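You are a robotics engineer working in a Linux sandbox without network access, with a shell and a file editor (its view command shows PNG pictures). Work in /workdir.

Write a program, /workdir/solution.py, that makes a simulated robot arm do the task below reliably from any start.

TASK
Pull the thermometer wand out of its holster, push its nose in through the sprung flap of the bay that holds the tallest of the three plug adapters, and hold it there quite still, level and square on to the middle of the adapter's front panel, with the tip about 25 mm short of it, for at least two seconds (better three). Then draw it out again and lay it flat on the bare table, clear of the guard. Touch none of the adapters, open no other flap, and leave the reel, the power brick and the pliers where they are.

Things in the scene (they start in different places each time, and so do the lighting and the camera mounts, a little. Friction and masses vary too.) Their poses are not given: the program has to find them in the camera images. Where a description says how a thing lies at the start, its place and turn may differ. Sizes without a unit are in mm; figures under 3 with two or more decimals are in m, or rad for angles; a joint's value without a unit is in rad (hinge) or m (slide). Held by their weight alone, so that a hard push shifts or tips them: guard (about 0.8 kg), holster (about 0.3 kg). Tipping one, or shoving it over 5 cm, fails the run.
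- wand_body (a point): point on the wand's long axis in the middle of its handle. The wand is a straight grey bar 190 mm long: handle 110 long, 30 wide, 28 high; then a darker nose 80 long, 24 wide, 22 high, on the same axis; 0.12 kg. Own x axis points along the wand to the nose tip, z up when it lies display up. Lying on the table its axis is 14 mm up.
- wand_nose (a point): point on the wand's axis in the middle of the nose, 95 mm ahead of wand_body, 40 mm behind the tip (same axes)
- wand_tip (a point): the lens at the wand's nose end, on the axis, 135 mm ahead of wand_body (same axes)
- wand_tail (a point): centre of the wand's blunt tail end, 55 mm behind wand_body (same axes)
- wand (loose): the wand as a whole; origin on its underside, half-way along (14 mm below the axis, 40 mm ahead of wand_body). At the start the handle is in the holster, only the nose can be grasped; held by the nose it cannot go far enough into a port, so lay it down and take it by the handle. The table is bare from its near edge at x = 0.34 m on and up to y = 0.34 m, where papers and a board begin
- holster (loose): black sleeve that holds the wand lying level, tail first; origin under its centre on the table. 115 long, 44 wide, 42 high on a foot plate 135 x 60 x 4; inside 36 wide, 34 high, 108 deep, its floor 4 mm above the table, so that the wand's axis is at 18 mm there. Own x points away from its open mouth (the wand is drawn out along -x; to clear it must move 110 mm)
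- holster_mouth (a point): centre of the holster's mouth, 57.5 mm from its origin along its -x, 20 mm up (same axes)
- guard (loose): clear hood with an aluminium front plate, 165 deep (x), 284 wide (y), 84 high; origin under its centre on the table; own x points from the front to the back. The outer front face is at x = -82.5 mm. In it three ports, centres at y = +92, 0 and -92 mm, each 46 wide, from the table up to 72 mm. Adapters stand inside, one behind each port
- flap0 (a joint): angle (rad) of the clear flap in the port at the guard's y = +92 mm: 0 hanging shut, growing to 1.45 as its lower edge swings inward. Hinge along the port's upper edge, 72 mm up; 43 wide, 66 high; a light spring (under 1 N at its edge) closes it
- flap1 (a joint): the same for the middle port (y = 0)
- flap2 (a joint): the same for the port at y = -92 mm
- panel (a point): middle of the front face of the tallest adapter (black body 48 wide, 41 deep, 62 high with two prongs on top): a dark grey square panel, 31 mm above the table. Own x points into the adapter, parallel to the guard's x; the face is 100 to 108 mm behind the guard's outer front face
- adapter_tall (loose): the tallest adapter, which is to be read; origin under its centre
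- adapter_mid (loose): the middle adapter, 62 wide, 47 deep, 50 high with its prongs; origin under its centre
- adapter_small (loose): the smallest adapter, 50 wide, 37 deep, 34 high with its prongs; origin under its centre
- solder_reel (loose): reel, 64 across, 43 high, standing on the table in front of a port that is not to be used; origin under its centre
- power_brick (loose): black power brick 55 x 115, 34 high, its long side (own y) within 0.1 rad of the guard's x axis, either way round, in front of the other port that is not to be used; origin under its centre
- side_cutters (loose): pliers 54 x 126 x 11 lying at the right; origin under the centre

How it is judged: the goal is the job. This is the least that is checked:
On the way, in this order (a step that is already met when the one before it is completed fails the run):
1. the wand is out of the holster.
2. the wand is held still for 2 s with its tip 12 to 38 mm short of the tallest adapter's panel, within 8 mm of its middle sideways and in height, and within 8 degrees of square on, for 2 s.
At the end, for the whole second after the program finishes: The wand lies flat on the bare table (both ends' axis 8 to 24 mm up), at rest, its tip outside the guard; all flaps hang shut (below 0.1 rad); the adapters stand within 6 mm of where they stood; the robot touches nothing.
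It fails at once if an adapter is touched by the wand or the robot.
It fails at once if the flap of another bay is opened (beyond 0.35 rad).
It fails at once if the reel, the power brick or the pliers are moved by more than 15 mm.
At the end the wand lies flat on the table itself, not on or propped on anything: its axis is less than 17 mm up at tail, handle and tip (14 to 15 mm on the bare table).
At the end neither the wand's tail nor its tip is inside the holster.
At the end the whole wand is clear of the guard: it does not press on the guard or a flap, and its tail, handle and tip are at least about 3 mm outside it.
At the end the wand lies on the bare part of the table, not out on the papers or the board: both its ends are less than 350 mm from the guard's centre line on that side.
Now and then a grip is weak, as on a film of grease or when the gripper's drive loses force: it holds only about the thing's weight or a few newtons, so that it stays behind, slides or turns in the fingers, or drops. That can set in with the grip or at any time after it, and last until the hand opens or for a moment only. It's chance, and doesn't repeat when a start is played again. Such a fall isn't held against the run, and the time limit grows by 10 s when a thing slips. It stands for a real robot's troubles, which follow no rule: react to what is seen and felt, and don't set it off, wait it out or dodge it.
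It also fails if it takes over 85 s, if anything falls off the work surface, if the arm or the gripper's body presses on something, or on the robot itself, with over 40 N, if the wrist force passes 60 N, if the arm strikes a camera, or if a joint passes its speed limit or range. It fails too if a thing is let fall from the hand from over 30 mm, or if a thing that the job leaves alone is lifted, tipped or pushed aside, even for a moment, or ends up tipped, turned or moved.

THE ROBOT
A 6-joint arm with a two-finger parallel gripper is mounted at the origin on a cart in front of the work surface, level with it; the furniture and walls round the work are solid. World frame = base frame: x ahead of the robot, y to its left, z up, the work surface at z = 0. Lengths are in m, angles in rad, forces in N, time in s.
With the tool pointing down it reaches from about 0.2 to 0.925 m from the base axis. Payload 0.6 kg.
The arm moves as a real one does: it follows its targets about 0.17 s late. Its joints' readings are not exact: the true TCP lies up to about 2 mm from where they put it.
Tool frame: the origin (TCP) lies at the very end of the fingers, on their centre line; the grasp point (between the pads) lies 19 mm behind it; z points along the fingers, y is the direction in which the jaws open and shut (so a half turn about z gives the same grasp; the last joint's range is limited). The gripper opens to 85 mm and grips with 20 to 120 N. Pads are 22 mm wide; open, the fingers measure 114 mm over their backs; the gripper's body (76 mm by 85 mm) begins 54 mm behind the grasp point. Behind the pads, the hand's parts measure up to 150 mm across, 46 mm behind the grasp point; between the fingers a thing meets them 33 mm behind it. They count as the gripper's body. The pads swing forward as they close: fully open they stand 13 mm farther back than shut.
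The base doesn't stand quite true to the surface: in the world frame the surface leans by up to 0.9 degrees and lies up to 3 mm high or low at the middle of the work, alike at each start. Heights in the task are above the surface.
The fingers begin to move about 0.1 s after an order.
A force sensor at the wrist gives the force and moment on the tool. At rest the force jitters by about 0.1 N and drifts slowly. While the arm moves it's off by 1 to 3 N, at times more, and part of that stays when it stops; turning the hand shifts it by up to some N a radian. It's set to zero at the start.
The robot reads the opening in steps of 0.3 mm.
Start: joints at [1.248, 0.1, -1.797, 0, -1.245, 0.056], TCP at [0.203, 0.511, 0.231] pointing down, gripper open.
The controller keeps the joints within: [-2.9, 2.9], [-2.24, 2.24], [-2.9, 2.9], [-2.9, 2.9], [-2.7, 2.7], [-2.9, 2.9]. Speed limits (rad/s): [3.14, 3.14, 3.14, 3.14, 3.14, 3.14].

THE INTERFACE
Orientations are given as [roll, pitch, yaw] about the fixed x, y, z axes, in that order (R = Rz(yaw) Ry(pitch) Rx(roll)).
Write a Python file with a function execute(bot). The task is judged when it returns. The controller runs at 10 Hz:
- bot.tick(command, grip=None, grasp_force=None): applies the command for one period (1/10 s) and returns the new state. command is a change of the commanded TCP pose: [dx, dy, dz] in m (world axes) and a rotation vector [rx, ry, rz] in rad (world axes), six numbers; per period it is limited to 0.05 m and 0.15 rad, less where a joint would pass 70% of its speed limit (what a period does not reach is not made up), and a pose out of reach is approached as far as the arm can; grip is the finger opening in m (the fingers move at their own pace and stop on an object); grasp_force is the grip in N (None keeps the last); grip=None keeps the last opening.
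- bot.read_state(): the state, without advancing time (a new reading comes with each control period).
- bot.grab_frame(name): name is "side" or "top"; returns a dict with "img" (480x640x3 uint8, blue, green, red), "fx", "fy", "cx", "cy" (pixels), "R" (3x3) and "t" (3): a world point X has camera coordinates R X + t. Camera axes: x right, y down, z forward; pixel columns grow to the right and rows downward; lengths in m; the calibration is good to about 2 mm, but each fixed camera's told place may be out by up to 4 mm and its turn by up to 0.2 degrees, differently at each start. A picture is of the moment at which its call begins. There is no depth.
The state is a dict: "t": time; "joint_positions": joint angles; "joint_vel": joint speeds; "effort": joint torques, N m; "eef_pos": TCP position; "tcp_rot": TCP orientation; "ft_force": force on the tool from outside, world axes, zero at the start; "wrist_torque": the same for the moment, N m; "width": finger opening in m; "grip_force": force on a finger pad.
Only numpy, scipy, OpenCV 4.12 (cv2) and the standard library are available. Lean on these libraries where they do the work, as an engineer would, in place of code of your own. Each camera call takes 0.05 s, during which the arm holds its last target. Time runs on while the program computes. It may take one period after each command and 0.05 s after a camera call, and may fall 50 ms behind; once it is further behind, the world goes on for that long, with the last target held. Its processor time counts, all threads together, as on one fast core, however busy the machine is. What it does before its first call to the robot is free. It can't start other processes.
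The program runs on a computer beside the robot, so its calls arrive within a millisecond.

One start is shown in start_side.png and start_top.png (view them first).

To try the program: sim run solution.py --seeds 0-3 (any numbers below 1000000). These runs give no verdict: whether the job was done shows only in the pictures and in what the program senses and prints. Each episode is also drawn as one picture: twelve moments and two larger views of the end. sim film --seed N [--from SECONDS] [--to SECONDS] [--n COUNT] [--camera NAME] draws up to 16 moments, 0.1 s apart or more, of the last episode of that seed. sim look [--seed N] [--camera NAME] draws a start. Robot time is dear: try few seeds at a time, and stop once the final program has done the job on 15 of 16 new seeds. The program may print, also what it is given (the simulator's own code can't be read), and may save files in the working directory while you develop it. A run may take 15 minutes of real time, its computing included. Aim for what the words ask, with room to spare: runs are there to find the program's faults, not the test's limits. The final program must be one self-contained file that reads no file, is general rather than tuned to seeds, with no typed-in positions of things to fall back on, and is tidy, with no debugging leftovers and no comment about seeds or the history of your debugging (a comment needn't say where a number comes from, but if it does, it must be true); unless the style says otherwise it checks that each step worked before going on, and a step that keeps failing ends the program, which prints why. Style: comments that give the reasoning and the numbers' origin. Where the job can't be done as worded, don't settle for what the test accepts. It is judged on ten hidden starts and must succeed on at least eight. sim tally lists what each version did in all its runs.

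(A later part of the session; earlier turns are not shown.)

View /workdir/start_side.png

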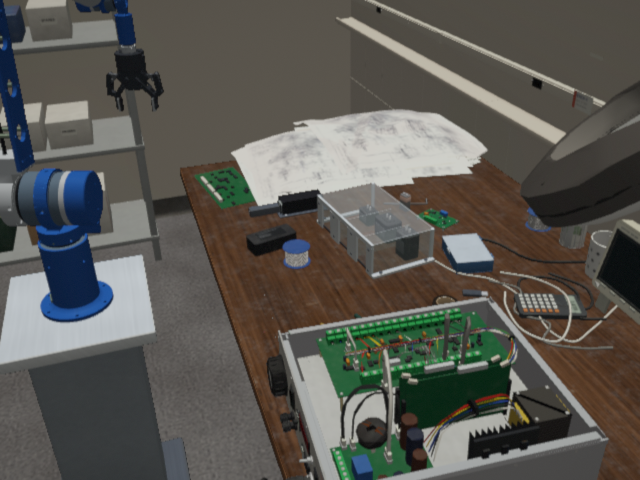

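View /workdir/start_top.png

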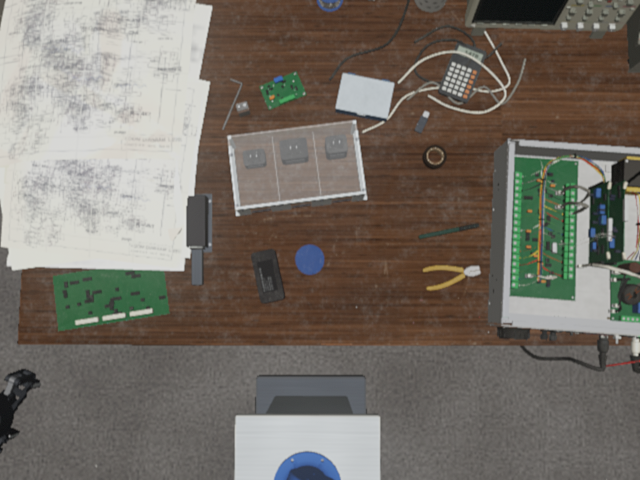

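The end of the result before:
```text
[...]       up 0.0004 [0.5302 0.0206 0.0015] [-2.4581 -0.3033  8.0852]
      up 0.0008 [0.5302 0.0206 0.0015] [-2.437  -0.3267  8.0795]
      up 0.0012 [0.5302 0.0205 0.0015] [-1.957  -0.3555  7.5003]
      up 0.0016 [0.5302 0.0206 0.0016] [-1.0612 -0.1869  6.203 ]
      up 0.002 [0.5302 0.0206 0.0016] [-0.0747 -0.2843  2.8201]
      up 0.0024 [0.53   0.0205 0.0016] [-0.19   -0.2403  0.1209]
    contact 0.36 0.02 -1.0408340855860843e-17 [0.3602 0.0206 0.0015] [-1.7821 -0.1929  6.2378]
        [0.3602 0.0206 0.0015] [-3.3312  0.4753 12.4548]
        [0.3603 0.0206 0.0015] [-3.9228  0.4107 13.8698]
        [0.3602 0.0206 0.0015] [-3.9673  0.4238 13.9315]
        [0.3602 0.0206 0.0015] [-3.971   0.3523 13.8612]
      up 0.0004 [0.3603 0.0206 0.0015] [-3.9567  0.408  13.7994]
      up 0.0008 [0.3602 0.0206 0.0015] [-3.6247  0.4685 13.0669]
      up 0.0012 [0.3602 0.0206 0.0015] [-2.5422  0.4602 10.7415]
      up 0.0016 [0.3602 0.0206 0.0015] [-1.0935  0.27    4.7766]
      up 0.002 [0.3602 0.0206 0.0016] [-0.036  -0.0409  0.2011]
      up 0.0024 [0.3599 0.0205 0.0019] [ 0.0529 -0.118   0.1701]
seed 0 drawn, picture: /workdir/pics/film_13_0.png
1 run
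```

```bash
cd /workdir; cat vis.py > exp2.py; cat >> exp2.py <<'E'
import pickle
Ro=Rotation
np.set_printoptions(precision=4,suppress=True,linewidth=200)
def execute(bot):
    s=bot.read_state(); p=s['eef_pos'].copy(); R=Ro.from_euler('xyz',s['tcp_rot']); yaw=s['tcp_rot'][2]
    shots=[]
    def shot(n):
        shots.append((n,s,bot.grab_frame('top'),bot.grab_frame('side'))); print(n,s['t'],s['eef_pos'],s['tcp_rot'],s['ft_force'],s['wrist_torque'],s['width'],s['grip_force'],s['joint_positions'])
    def step(q,y,g=None):
        nonlocal p,R,s,yaw
        R2=Ro.from_euler('xyz',[np.pi,0,y])
        s=bot.tick(np.r_[q-p,(R2*R.inv()).as_rotvec()],grip=g,grasp_force=80); p=q.copy();R=R2;yaw=y
    def move(q,y,T,g=None,log=False):
        p0=p.copy();y0=yaw;n=int(T*10)
        for i in range(1,n+4):
            u=min(i/n,1);u=u*u*(3-2*u)
            step(p0+(np.array(q)-p0)*u,y0+(y-y0)*u,g)
            if log: print('   ',round(s['t'],2),s['ft_force'],s['wrist_torque'],round(s['width'],4),round(s['grip_force'],1))
    shot('start')
    g=np.array([0.6773,-0.0584-.003,0,0.116,0]);h=np.array([0.649,0.1667,0,0.154,0])
    up=np.array([0,0,1.])
    n=place(h,[-.095,0,.009]); move(n+.09*up,h[3],2.2,.05); move(n,h[3],1); shot('pregrasp'); move(n,h[3],.6,0,True); shot('nose')
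    move(n+.002*up,h[3],.2)
    o=place(h,[-.095-.125,0,.011]); move(o,h[3],1.5,None,True); shot('out')
    o2=o+[0,0.03,0]; y2=-.05; move(o2,y2,.8); move(o2-.0055*up,y2,.6,None,True); move(p,y2,.4,.05); move(p+.1*up,y2,.7)
    move([.25,.42,.15],2,2); shot('park')
    w=np.array([o2[0],o2[1],0,y2,0]); q=place(w,[.104-.010,0,.005])
    move(q+.09*up,np.pi+y2,1.8); move(q,yaw,1); move(q,yaw,.6,0,True); shot('handle'); move(q+.06*up,yaw,.8,None,True); shot('lifted')
    pre=place(g,[-.0825-.125-.02,.092,.022]); move(pre+[0,0,.04],g[3],3,None,True); move(pre,g[3],.7); shot('pre')
    ins=place(g,[-.0825-.125+.07,.092,.022]); move(ins,g[3],1.8,None,True); shot('in'); move(ins,g[3],.5); move(pre,g[3],1.5,None,True); shot('back')
    move(pre-.016*up,g[3],.8,None,True);move(p,yaw,.4,.05); move(p+.1*up,yaw,.7);move([.25,.42,.15],1,2); shot('end')
    pickle.dump(shots,open('/workdir/data/exp2.pkl','wb'))
E
sim run exp2.py --seeds 0
cat > v3.py <<'E'
import pickle,cv2,numpy as np
sh=pickle.load(open('data/exp2.pkl','rb'))
sh=[s for s in sh if s[0] in('nose','out','park','lifted','pre','in')]
for c,(x0,y0,x1,y1),S,o in((2,(150,110,400,350),2.6,'a'),(3,(190,120,450,300),2.6,'b')):
    ims=[(255*(cv2.resize(s[c]['img'][y0:y1,x0:x1],None,fx=S,fy=S,interpolation=cv2.INTER_CUBIC)/255.)**.7).astype(np.uint8) for s in sh]
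    cv2.imwrite(f'data/{o}.png',np.vstack([np.hstack(ims[:3]),np.hstack(ims[3:])]))
E
python3 v3.py
```

View /workdir/data/a.png

View /workdir/data/b.png

```text
seed 0: stopped at 3.39 s: the arm or the gripper's body pressed on something with over 40 N (gripper body on guard_c8) (3.39 s)
  peaks (forces smoothed over 0.04 s; joint_speed as a share of its limit): {'wrist_N': 45.66, 'joint_speed': 0.21}
  printed:
    start 0.0 [0.2032 0.5104 0.2307] [3.1416 0.0013 1.192 ] [0. 0. 0.] [-0.     -0.0004  0.0002] 0.08526399999999999 0.0 [ 1.2484  0.0998 -1.7984  0.0001 -1.2447  0.0563]
seed 0 drawn, picture: /workdir/pics/film_14_0.png
1 run
Traceback (most recent call last):
  File "/workdir/v3.py", line 2, in <module>
    sh=pickle.load(open('data/exp2.pkl','rb'))
                   ~~~~^^^^^^^^^^^^^^^^^^^^^^
FileNotFoundError: [Errno 2] No such file or directory: 'data/exp2.pkl'
```

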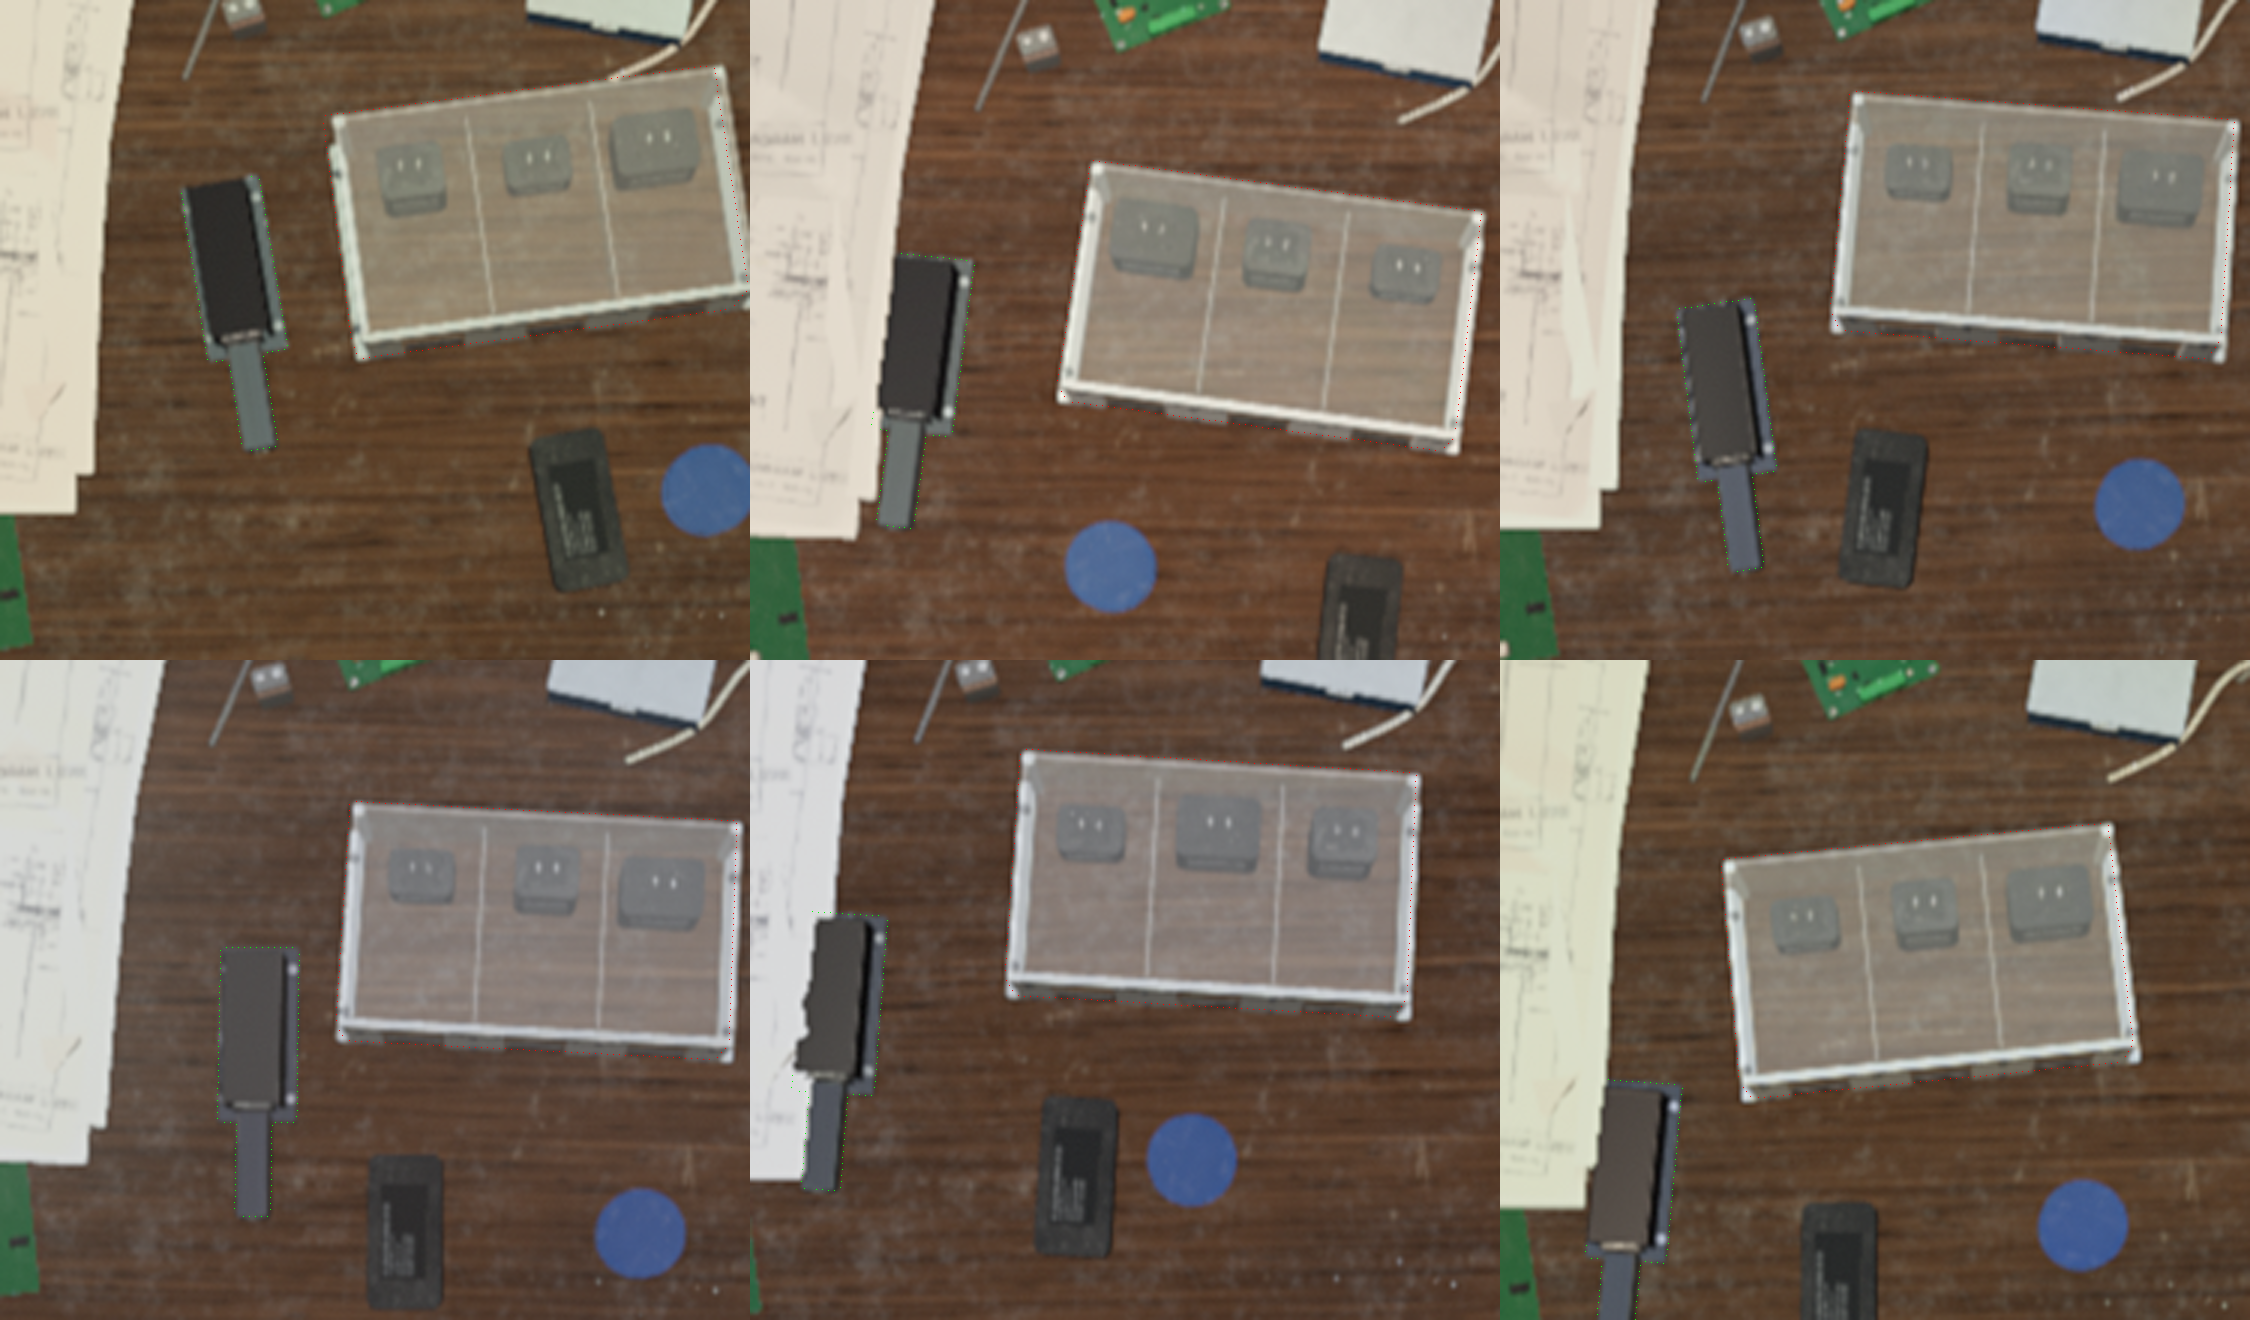

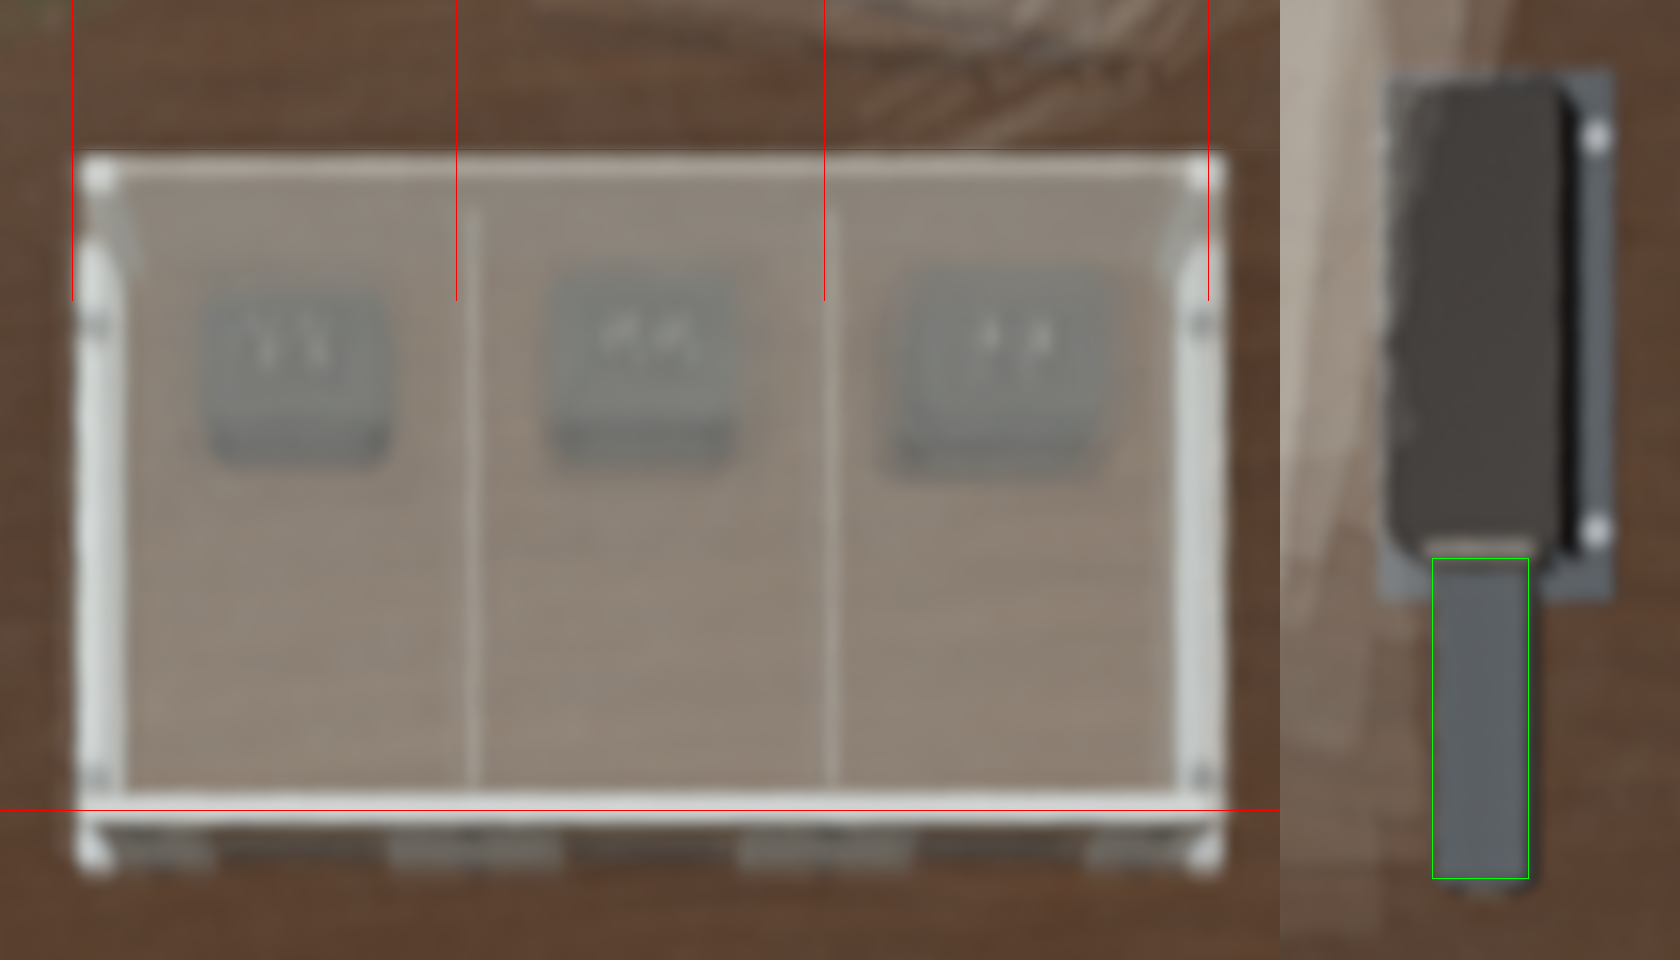

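```bash
cd /workdir; python3 -c "
import pickle,glob,numpy as np
for k,f in enumerate(sorted(glob.glob('data/cap*.pkl'))):
    t=pickle.load(open(f,'rb'))[1]['top']; print(k,(-t['R'].T@t['t']).round(4))"
```

```text
0 [ 0.3755 -0.0101  1.3728]
1 [0.3732 0.0014 1.3757]
2 [ 0.36   -0.0165  1.3995]
3 [ 0.3755 -0.0171  1.3948]
4 [ 0.377  -0.0106  1.3702]
5 [ 0.3497 -0.0105  1.401 ]
6 [ 0.3585 -0.029   1.3969]
7 [3.7670e-01 1.2000e-03 1.3678e+00]
8 [ 0.35   -0.0029  1.3901]
9 [ 0.3453 -0.0166  1.398 ]
10 [ 0.3635 -0.0134  1.4028]
11 [ 0.3531 -0.0125  1.3699]
```

```bash
cd /workdir; sim run exp2.py --seeds 1; python3 v3.py
```

View /workdir/data/a.png

View /workdir/data/b.png

```text
seed 1: ran (34.9 s)
  peaks (forces smoothed over 0.04 s; joint_speed as a share of its limit): {'wrist_N': 6.73, 'joint_speed': 0.46}
  printed:
    start 0.0 [0.2032 0.5104 0.2306] [3.1416 0.0014 1.192 ] [0. 0. 0.] [0.0047 0.0031 0.0018] 0.08526399999999999 0.0 [ 1.2484  0.0998 -1.7984  0.     -1.2447  0.0564]
    pregrasp 3.9 [0.5555 0.1528 0.0102] [-3.1415 -0.0019  0.1539] [-3.9579 -0.2486 -0.04  ] [-0.0008  0.0194 -0.0148] 0.049932 0.0 [ 0.3223  0.406  -1.9    -0.0002 -0.8338  0.1685]
        4.1 [-3.937  -0.2648 -0.1227] [-0.0058  0.0257 -0.013 ] 0.0499 0.0
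        4.2 [-3.8536 -0.3562 -0.0845] [-0.0062  0.0181 -0.0099] 0.0368 0.0
        4.3 [-5.741   0.4667  5.2189] [0.296  0.1229 0.259 ] 0.0225 69.5
        4.4 [-4.5983 -0.1284  4.8223] [-0.0024 -0.0098 -0.0062] 0.0225 78.7
        4.5 [-4.5463 -0.1295  4.8171] [-0.0149 -0.0013 -0.0073] 0.0225 78.7
        4.6 [-4.5033 -0.1854  4.6876] [-0.0144 -0.0055 -0.0098] 0.0225 78.7
        4.7 [-4.657  -0.2205  4.7073] [-0.0105 -0.011  -0.0101] 0.0225 78.7
        4.8 [-4.524  -0.098   4.7336] [-0.0139 -0.0095 -0.005 ] 0.0225 78.7
        4.9 [-4.6161 -0.185   4.776 ] [-0.0072 -0.0052 -0.0128] 0.0225 78.7
    nose 4.9 [0.5557 0.1527 0.01  ] [ 3.1414 -0.0021  0.154 ] [-4.6161 -0.185   4.776 ] [-0.0072 -0.0052 -0.0128] 0.022484 78.72431874275208 [ 0.3222  0.4064 -1.9    -0.0007 -0.8332  0.1686]
        5.6 [-3.7246 -0.2142 -1.0037] [-0.0079  0.0512 -0.0168] 0.0225 78.0
        5.7 [-3.7227 -0.5613 -1.3496] [-0.0256  0.0725 -0.0124] 0.0225 78.0
        5.8 [-3.3111 -0.3783 -1.26  ] [-0.0116  0.0657 -0.0199] 0.0225 78.0
        5.9 [-3.8256 -0.1208 -1.3552] [-0.0045  0.0694 -0.0075] 0.0225 77.9
        6.0 [-4.1088 -0.9569 -0.8739] [-0.0113  0.0739 -0.0172] 0.0225 78.0
        6.1 [-3.6325 -0.1371 -1.1085] [-0.0205  0.0778 -0.0225] 0.0225 78.0
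        6.2 [-3.9132  0.1092 -0.945 ] [-0.004   0.0869 -0.0119] 0.0225 77.9
        6.3 [-3.3971 -0.4395 -1.6168] [-0.0063  0.0915 -0.011 ] 0.0225 78.0
        6.4 [-3.6102  0.3862 -0.8419] [-0.0153  0.0901 -0.0111] 0.0225 78.0
        6.5 [-3.4929 -0.8619 -1.6302] [-0.0197  0.0955 -0.0139] 0.0225 78.0
        6.6 [-3.9119 -0.3369 -1.6088] [-0.0134  0.1002 -0.021 ] 0.0225 78.0
        6.7 [-4.7143 -1.6153 -0.8072] [-0.0201  0.1016 -0.0126] 0.0225 78.0
        6.8 [-4.2645 -0.0644 -2.0216] [-0.0156  0.1029 -0.0136] 0.0225 78.0
        6.9 [-3.9022 -0.5337 -1.5401] [-0.0202  0.1154 -0.0135] 0.0225 78.0
        7.0 [-4.0394 -0.5408 -1.1734] [-0.0228  0.1227 -0.0201] 0.0225 78.0
        7.1 [-4.0602 -0.3979 -1.1387] [-0.0123  0.1194 -0.0182] 0.0225 78.0
        7.2 [-3.9463 -0.4609 -1.286 ] [-0.0188  0.1023 -0.0136] 0.0225 78.0
        7.3 [-3.7998 -0.6045 -1.358 ] [-0.0164  0.0998 -0.0164] 0.0225 78.0
    out 7.3 [0.4322 0.1337 0.0117] [-3.1415 -0.0016  0.1539] [-3.7998 -0.6045 -1.358 ] [-0.0164  0.0998 -0.0164] 0.022484 77.9711365699768 [ 0.3686  0.1842 -2.195  -0.0003 -0.7608  0.2149]
        8.6 [-4.6341 -0.0541 -1.251 ] [ 0.0008  0.0996 -0.0281] 0.0225 77.9
        8.7 [-4.6174 -0.1918 -1.1796] [-0.0051  0.1016 -0.0326] 0.0225 77.9
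        8.8 [-4.5304 -0.1816 -1.1913] [ 0.0051  0.0951 -0.0257] 0.0225 77.9
        8.9 [-4.7237 -0.2151 -1.2423] [ 0.0038  0.0989 -0.0277] 0.0225 77.9
        9.0 [-4.6074 -0.174  -1.2371] [ 0.0068  0.1011 -0.0293] 0.0225 77.9
        9.1 [-4.5251 -0.2217 -1.2022] [ 0.0022  0.0891 -0.0242] 0.0225 77.9
        9.2 [-4.4034 -0.0825 -0.9063] [-0.0061  0.0749 -0.0246] 0.0225 77.9
        9.3 [-4.4822 -0.113  -0.5929] [-0.022   0.043  -0.0377] 0.0225 78.0
        9.4 [-4.5242 -0.1418 -0.6835] [-0.0185  0.0413 -0.0385] 0.0225 78.0
    park 13.4 [0.2503 0.4202 0.1507] [ 3.1414 -0.0013  1.9917] [1.7038 2.5734 0.089 ] [ 0.006  -0.0046 -0.0338] 0.049932 0.0 [ 1.0964  0.0441 -2.022   0.001  -1.0745 -0.8958]
        17.0 [-0.1336  6.3496  0.1991] [ 0.0295 -0.0015 -0.094 ] 0.0499 0.0
        17.1 [-0.0049  6.4934 -0.0489] [ 0.0437 -0.0058 -0.0983] 0.0368 0.0
        17.2 [-1.4055  6.9403  5.3478] [ 0.0445  0.3068 -0.1195] 0.0283 81.0
        17.3 [-1.2368  7.0594  5.1102] [ 0.0608  0.232  -0.1195] 0.0283 81.1
        17.4 [-1.1254  6.9475  5.1225] [ 0.0647  0.2269 -0.118 ] 0.0283 81.1
        17.5 [-1.1023  6.98    5.0545] [ 0.0665  0.2248 -0.1241] 0.0283 81.1
        17.6 [-0.9315  7.0047  5.3981] [ 0.0774  0.2025 -0.1153] 0.0283 81.1
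        17.7 [-0.9316  7.0761  5.3406] [ 0.0709  0.2006 -0.128 ] 0.0283 81.1
        17.8 [-1.0534  7.0578  5.3411] [ 0.0713  0.203  -0.1179] 0.0283 81.1
    handle 17.8 [0.5264 0.159  0.0064] [ 3.1414 -0.0001  3.0856] [-1.0534  7.0578  5.3411] [ 0.0713  0.203  -0.1179] 0.028324 81.07274651527405 [ 0.3496  0.3678 -1.9648  0.0003 -0.809  -2.7362]
        18.0 [-0.6471  7.164   5.104 ] [ 0.0906  0.1432 -0.1198] 0.0283 81.1
        18.1 [ 0.3109  6.447  -1.515 ] [ 0.03   -0.0548 -0.105 ] 0.0283 80.3
        18.2 [ 0.2178  6.3568 -1.5241] [ 0.024  -0.0335 -0.1002] 0.0283 80.3
        18.3 [ 0.1232  6.7633 -1.7099] [ 0.0263 -0.041  -0.0979] 0.0283 80.3
        18.4 [ 0.6138  6.0018 -1.4198] [ 0.0315 -0.0512 -0.0956] 0.0283 80.3
        18.5 [-0.4557  6.5365 -0.6308] [ 0.0218 -0.048  -0.1002] 0.0283 80.3
        18.6 [-0.3703  6.399  -1.0296] [ 0.0236 -0.0404 -0.1004] 0.0283 80.3
        18.7 [ 0.0439  5.9722 -0.6876] [ 0.024  -0.0393 -0.1032] 0.0283 80.4
        18.8 [ 0.0063  6.4113 -0.8825] [ 0.0242 -0.0435 -0.0951] 0.0283 80.4
        18.9 [-0.0078  6.1649 -0.9695] [ 0.0237 -0.0463 -0.0958] 0.0283 80.4
        19.0 [-0.0483  6.2626 -1.3654] [ 0.0212 -0.0386 -0.0975] 0.0283 80.4
    lifted 19.0 [0.5256 0.1587 0.0652] [-3.1414 -0.0017  3.0848] [-0.0483  6.2626 -1.3654] [ 0.0212 -0.0386 -0.0975] 0.028324 80.35255908966064 [ 0.3495  0.2773 -1.9423  0.0006 -0.9237 -2.7356]
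        19.2 [-0.07    6.1701 -1.2682] [ 0.0263 -0.0492 -0.099 ] 0.0283 80.4
        19.3 [ 0.0471  6.1947 -1.5828] [ 0.0317 -0.0398 -0.0951] 0.0283 80.4
        19.4 [ 0.4965  5.9598 -1.3368] [ 0.035  -0.0502 -0.0972] 0.0283 80.4
        19.5 [ 0.2472  6.5338 -1.0202] [ 0.0266 -0.0434 -0.0898] 0.0283 80.4
        19.6 [ 0.1351  5.9786 -0.8543] [ 0.0276 -0.041  -0.0933] 0.0283 80.4
        19.7 [-0.0857  5.3987 -0.7454] [ 0.0247 -0.0437 -0.0934] 0.0283 80.4
        19.8 [ 1.7108  5.067  -1.1623] [ 0.0127 -0.0516 -0.0886] 0.0283 80.4
        19.9 [ 0.805   5.7642 -1.2268] [ 0.0103 -0.0441 -0.0831] 0.0283 80.4
        20.0 [ 0.8835  5.0067 -1.0912] [ 0.0006 -0.0494 -0.0768] 0.0283 80.4
        20.1 [ 0.9274  5.3386 -1.745 ] [ 0.0056 -0.0459 -0.0716] 0.0283 80.4
        20.2 [ 1.4062  5.3911 -0.5995] [-0.0035 -0.0353 -0.0572] 0.0283 80.4
        20.3 [ 1.4431  3.6746 -1.6232] [-0.013  -0.0405 -0.0495] 0.0283 80.4
        20.4 [ 1.1728  3.0859 -1.6241] [-0.0247 -0.0353 -0.0386] 0.0283 80.4
        20.5 [ 1.9292  3.0628 -1.5235] [-0.0235 -0.0227 -0.0331] 0.0283 80.4
        20.6 [ 0.8498  1.4542 -1.7428] [-0.0278 -0.0193 -0.0277] 0.0283 80.4
        20.7 [ 2.1995  1.6598 -0.6227] [-0.038  -0.0119 -0.0152] 0.0283 80.4
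        20.8 [ 0.7502  0.4876 -1.4055] [-0.0365 -0.0019 -0.0145] 0.0283 80.4
        20.9 [-0.1969 -1.0553 -1.7338] [-0.0423  0.0018 -0.0092] 0.0283 80.4
        21.0 [ 0.1005  1.0333 -1.1468] [-0.0394  0.0045  0.0015] 0.0283 80.4
        21.1 [-0.0777  0.0272 -1.2239] [-0.0437  0.0136  0.0023] 0.0283 80.4
        21.2 [-1.3054  0.1792 -2.2398] [-0.0418  0.0277  0.0089] 0.0283 80.4
        21.3 [-0.7062 -0.5925 -1.1186] [-0.0452  0.0397  0.0022] 0.0283 80.4
        21.4 [-2.3448 -1.4587 -0.9158] [-0.0321  0.0432  0.0002] 0.0283 80.4
        21.5 [-2.5433 -0.8266 -1.8745] [-0.0377  0.0488 -0.0019] 0.0283 80.4
        21.6 [-3.5605 -1.3343 -1.2423] [-0.0338  0.0543  0.0003] 0.0283 80.4
        21.7 [-3.7672  3.2064 -0.4938] [0.8051 0.2624 0.6933] 0.0283 80.7
        21.8 [-2.8377 -0.2496 -0.7569] [-0.0293  0.0598 -0.0067] 0.0283 80.3
        21.9 [-4.319  -1.1493 -1.0363] [-0.0308  0.0606 -0.0119] 0.0283 80.4
        22.0 [-3.8627 -0.5207 -1.5952] [-0.0246  0.069  -0.0167] 0.0283 80.4
        22.1 [-3.6441 -0.1006 -1.0853] [-0.0211  0.0643 -0.0109] 0.0283 80.4
        22.2 [-3.83   -0.3878 -1.0667] [-0.0202  0.0643 -0.0156] 0.0283 80.4
        22.3 [-3.7231 -0.3168 -1.0167] [-0.0137  0.0636 -0.0201] 0.0283 80.4
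        22.4 [-3.9255 -0.1813 -1.082 ] [-0.0118  0.0602 -0.0175] 0.0283 80.4
    pre 23.4 [0.441  0.0042 0.023 ] [-3.1415 -0.0016  0.1091] [-3.889  -0.466  -1.0176] [-0.0115  0.0603 -0.019 ] 0.028324 80.39523482322693 [ 0.0798  0.1406 -2.2169  0.0002 -0.7825 -0.0294]
        23.6 [-3.8625 -0.4144 -0.961 ] [-0.0129  0.0616 -0.0169] 0.0283 80.4
        23.7 [-4.1127 -0.2927 -1.2097] [-0.0106  0.0795 -0.0177] 0.0283 80.4
        23.8 [-3.9814 -0.646  -1.0797] [-0.012   0.0711 -0.0189] 0.0283 80.4
        23.9 [-4.2641 -0.481  -0.8813] [-0.0103  0.0737 -0.0168] 0.0283 80.4
        24.0 [-3.943   0.3616 -1.1556] [-0.0117  0.0701 -0.0175] 0.0283 80.4
        24.1 [-4.8211 -0.5284 -1.1104] [-0.017   0.1245 -0.0211] 0.0283 80.4
        24.2 [-4.7511 -0.6033 -0.5789] [-0.0192  0.1563 -0.0127] 0.0283 80.3
        24.3 [-4.1318 -0.7808 -1.1202] [-0.0291  0.1757 -0.0184] 0.0283 80.3
        24.4 [-4.6093 -0.6457 -1.7512] [-0.0211  0.1959 -0.006 ] 0.0283 80.3
        24.5 [-3.6778 -0.6588 -1.6652] [-0.021   0.195  -0.0037] 0.0283 80.3
        24.6 [-4.8287 -0.4669 -1.7098] [-0.0285  0.1865 -0.0207] 0.0283 80.3
        24.7 [-4.335   0.1716 -1.8065] [-0.0385  0.1776 -0.0142] 0.0283 80.3
        24.8 [-4.1282 -0.2447 -1.9716] [-0.027   0.1722 -0.016 ] 0.0283 80.3
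        24.9 [-3.9523 -0.4141 -2.0525] [-0.024   0.1378 -0.0135] 0.0283 80.3
        25.0 [-3.5976 -0.6683 -1.8785] [-0.0238  0.1213 -0.0237] 0.0283 80.3
        25.1 [-3.5326 -0.4714 -1.3801] [-0.0241  0.1291 -0.0193] 0.0283 80.3
        25.2 [-3.8096 -0.3974 -1.5921] [-0.0294  0.1258 -0.0266] 0.0283 80.3
        25.3 [-3.7605 -0.22   -1.5538] [-0.0259  0.1406 -0.0094] 0.0283 80.3
        25.4 [-5.1078 -0.3478 -1.5089] [-0.0164  0.3057  0.0058] 0.0283 80.3
        25.5 [-5.0726 -0.4253 -1.9467] [-0.0251  0.3089  0.0074] 0.0283 80.3
        25.6 [-5.0276 -0.3067 -1.945 ] [-0.0232  0.325  -0.0016] 0.0283 80.3
    in 25.6 [0.5298 0.0146 0.0225] [ 3.1416 -0.0006  0.1094] [-5.0276 -0.3067 -1.945 ] [-0.0232  0.325  -0.0016] 0.028324 80.26593804359436 [ 0.0861  0.3064 -2.0086 -0.     -0.826  -0.0233]
        26.6 [-5.109  -0.2361 -1.9166] [-0.0127  0.3398  0.0131] 0.0283 80.3
        26.7 [-4.0817 -0.3462 -1.8201] [-0.0182  0.1408 -0.0122] 0.0283 80.3
        26.8 [-3.8807 -0.5718 -1.557 ] [-0.0196  0.0924 -0.0293] 0.0283 80.3
        26.9 [-3.9523 -0.1076 -1.0445] [-0.0161  0.1113 -0.0117] 0.0283 80.3
        27.0 [-3.6184 -0.2519 -1.3207] [-0.0093  0.1137 -0.0084] 0.0283 80.3
        27.1 [-4.2209 -0.5742 -1.4355] [-0.0232  0.1328 -0.0179] 0.0283 80.3
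        27.2 [-3.8786 -0.4232 -1.3637] [-0.0146  0.1544 -0.0052] 0.0283 80.3
        27.3 [-4.066  -0.4832 -1.4069] [-0.0263  0.1575 -0.0215] 0.0283 80.3
        27.4 [-4.0915 -0.1275 -1.3843] [-0.0326  0.1654 -0.0261] 0.0283 80.3
        27.5 [-4.2777 -0.6835 -1.0646] [-0.0227  0.1641 -0.0159] 0.0283 80.3
        27.6 [-3.7717 -0.263  -1.3922] [-0.0253  0.1415 -0.0308] 0.0283 80.3
        27.7 [-3.9261 -0.5186 -1.0387] [-0.0171  0.1123 -0.0148] 0.0283 80.3
        27.8 [-4.4969 -0.8196 -1.0884] [-0.008   0.0794 -0.0159] 0.0283 80.3
        27.9 [-3.9055 -0.4597 -1.3523] [-0.0078  0.0716 -0.0172] 0.0283 80.3
        28.0 [-3.9833 -0.6275 -1.1194] [-0.0162  0.083  -0.0171] 0.0283 80.3
        28.1 [-3.6751 -0.2607 -1.0404] [-0.0151  0.0797 -0.0178] 0.0283 80.3
        28.2 [-3.7824 -0.2752 -1.2587] [-0.0083  0.0632 -0.0197] 0.0283 80.3
        28.3 [-3.6365 -0.4153 -1.2606] [-0.0162  0.0596 -0.0143] 0.0283 80.3
    back 28.3 [0.4412 0.0043 0.0227] [-3.1415 -0.0016  0.1092] [-3.6365 -0.4153 -1.2606] [-0.0162  0.0596 -0.0143] 0.028324 80.33182740211487 [ 0.0799  0.1415 -2.2165  0.0001 -0.782  -0.0294]
        28.5 [-3.6192 -0.42   -1.1451] [-0.0075  0.0608 -0.0174] 0.0283 80.3
        28.6 [-3.7347 -0.5906 -1.0496] [-0.0134  0.0659 -0.018 ] 0.0283 80.3
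        28.7 [-3.865  -0.5686 -1.2126] [-0.0082  0.0555 -0.0176] 0.0283 80.3
        28.8 [-3.7257 -0.1272 -0.8902] [-0.0085  0.0563 -0.0162] 0.0283 80.3
        28.9 [-3.8717 -0.4633 -0.9682] [-0.0111  0.0643 -0.0181] 0.0283 80.3
        29.0 [-3.5628 -0.1575 -0.8276] [-0.0131  0.0563 -0.0156] 0.0283 80.3
        29.1 [-3.7732 -0.2928 -1.396 ] [-0.0014  0.0631 -0.02  ] 0.0283 80.3
        29.2 [-4.0041 -0.2904 -1.2684] [-0.0148  0.0576 -0.0164] 0.0283 80.3
        29.3 [-5.0542 -0.4099  3.4722] [-0.0525  0.0342 -0.023 ] 0.0283 81.0
        29.4 [-5.5852 -0.3182  5.3514] [-0.0906  0.1001 -0.0299] 0.0283 81.2
        29.5 [-5.5539 -0.4393  5.2539] [-0.0882  0.1179 -0.0348] 0.0283 81.2
    end 33.5 [0.2503 0.4199 0.1506] [-3.1413 -0.0012  0.9919] [-0.6643 -0.4901  0.0938] [-0.0029  0.0054  0.0005] 0.049932 0.0 [ 1.0965  0.0435 -2.023   0.0002 -1.0739  0.1046]
seed 1 drawn, picture: /workdir/pics/film_15_1.png
1 run
```

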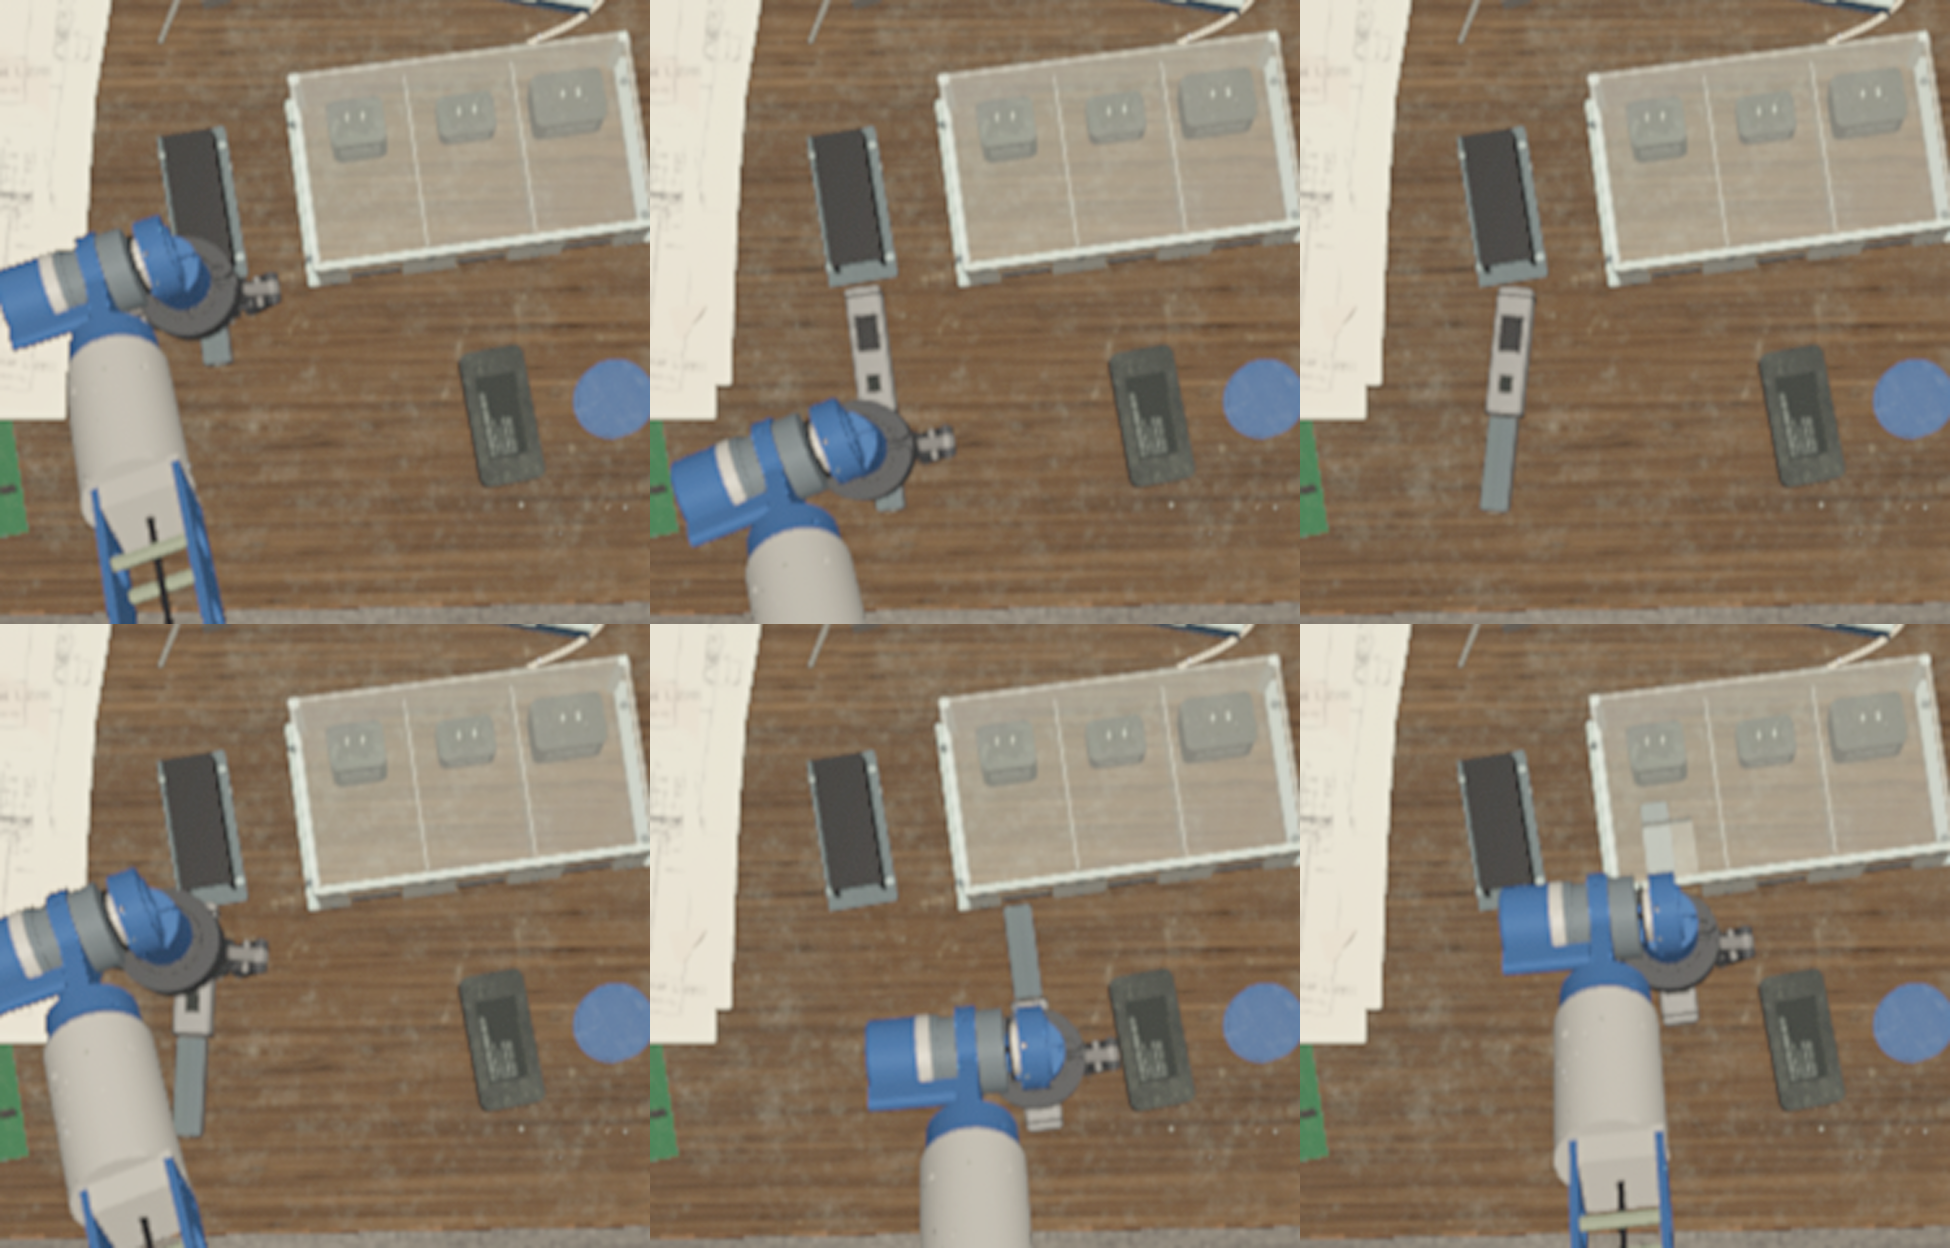

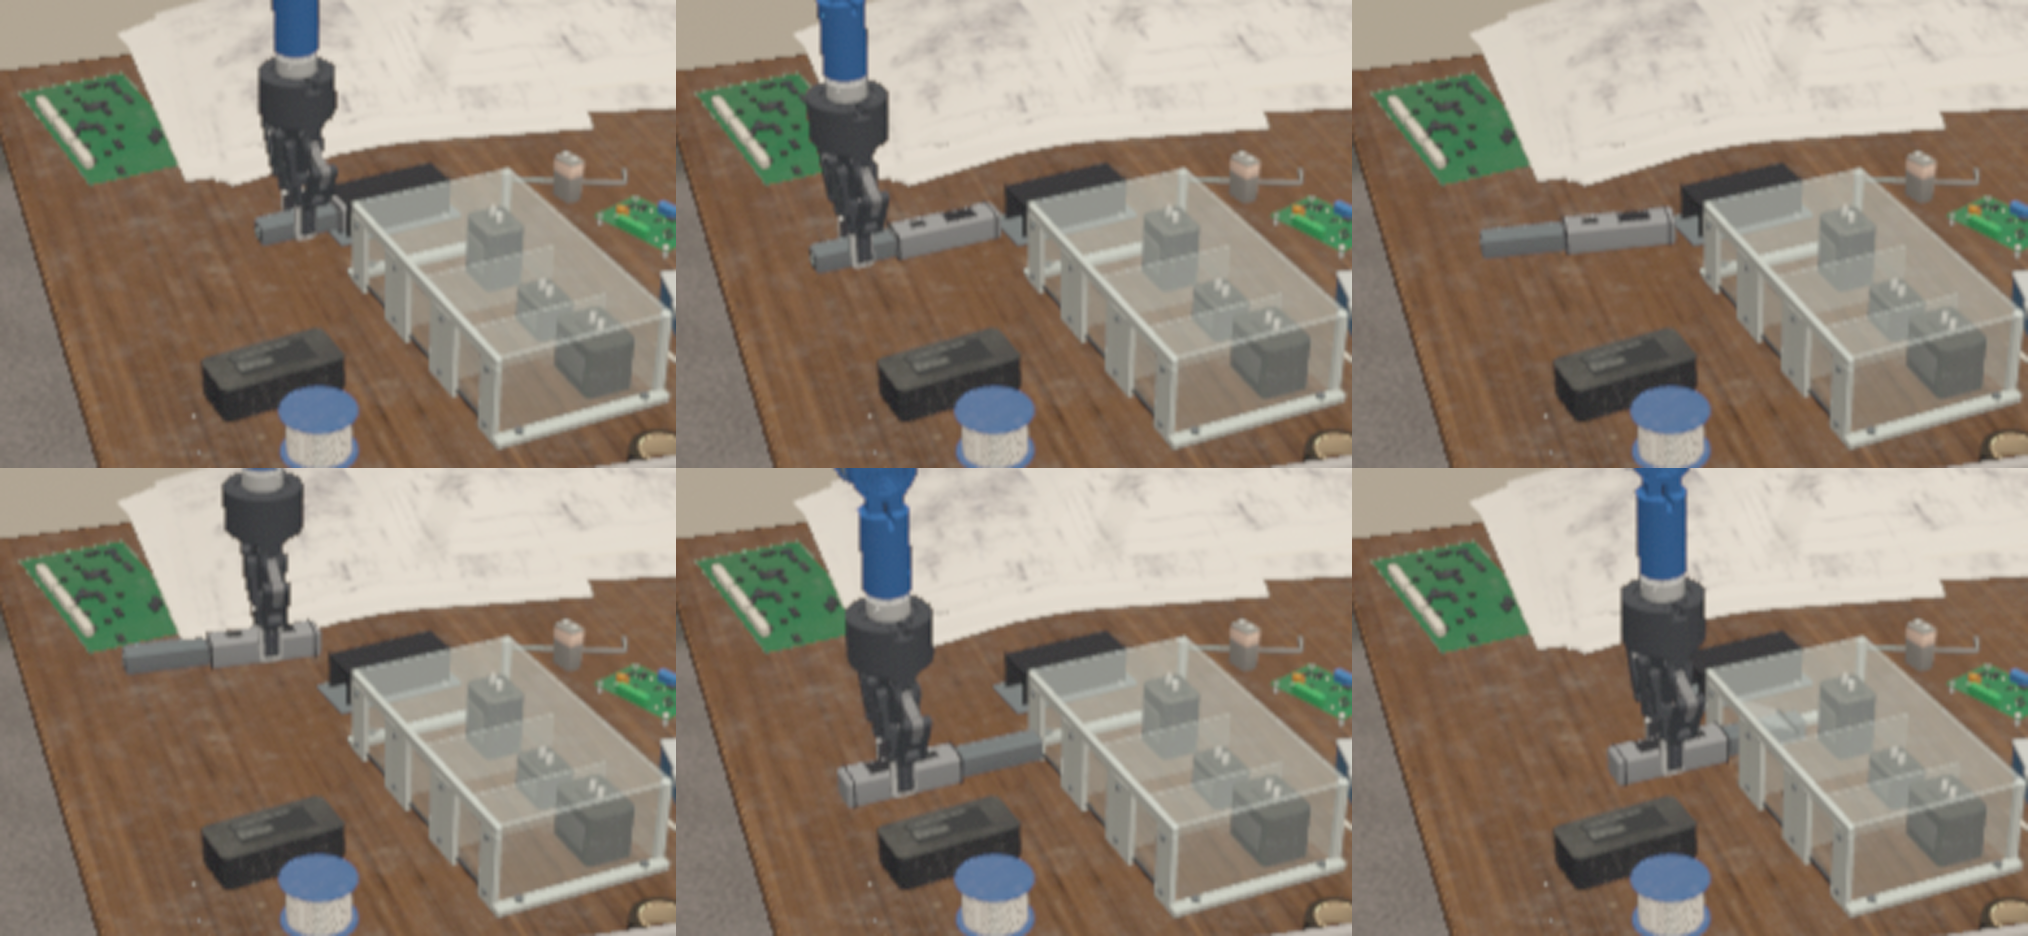

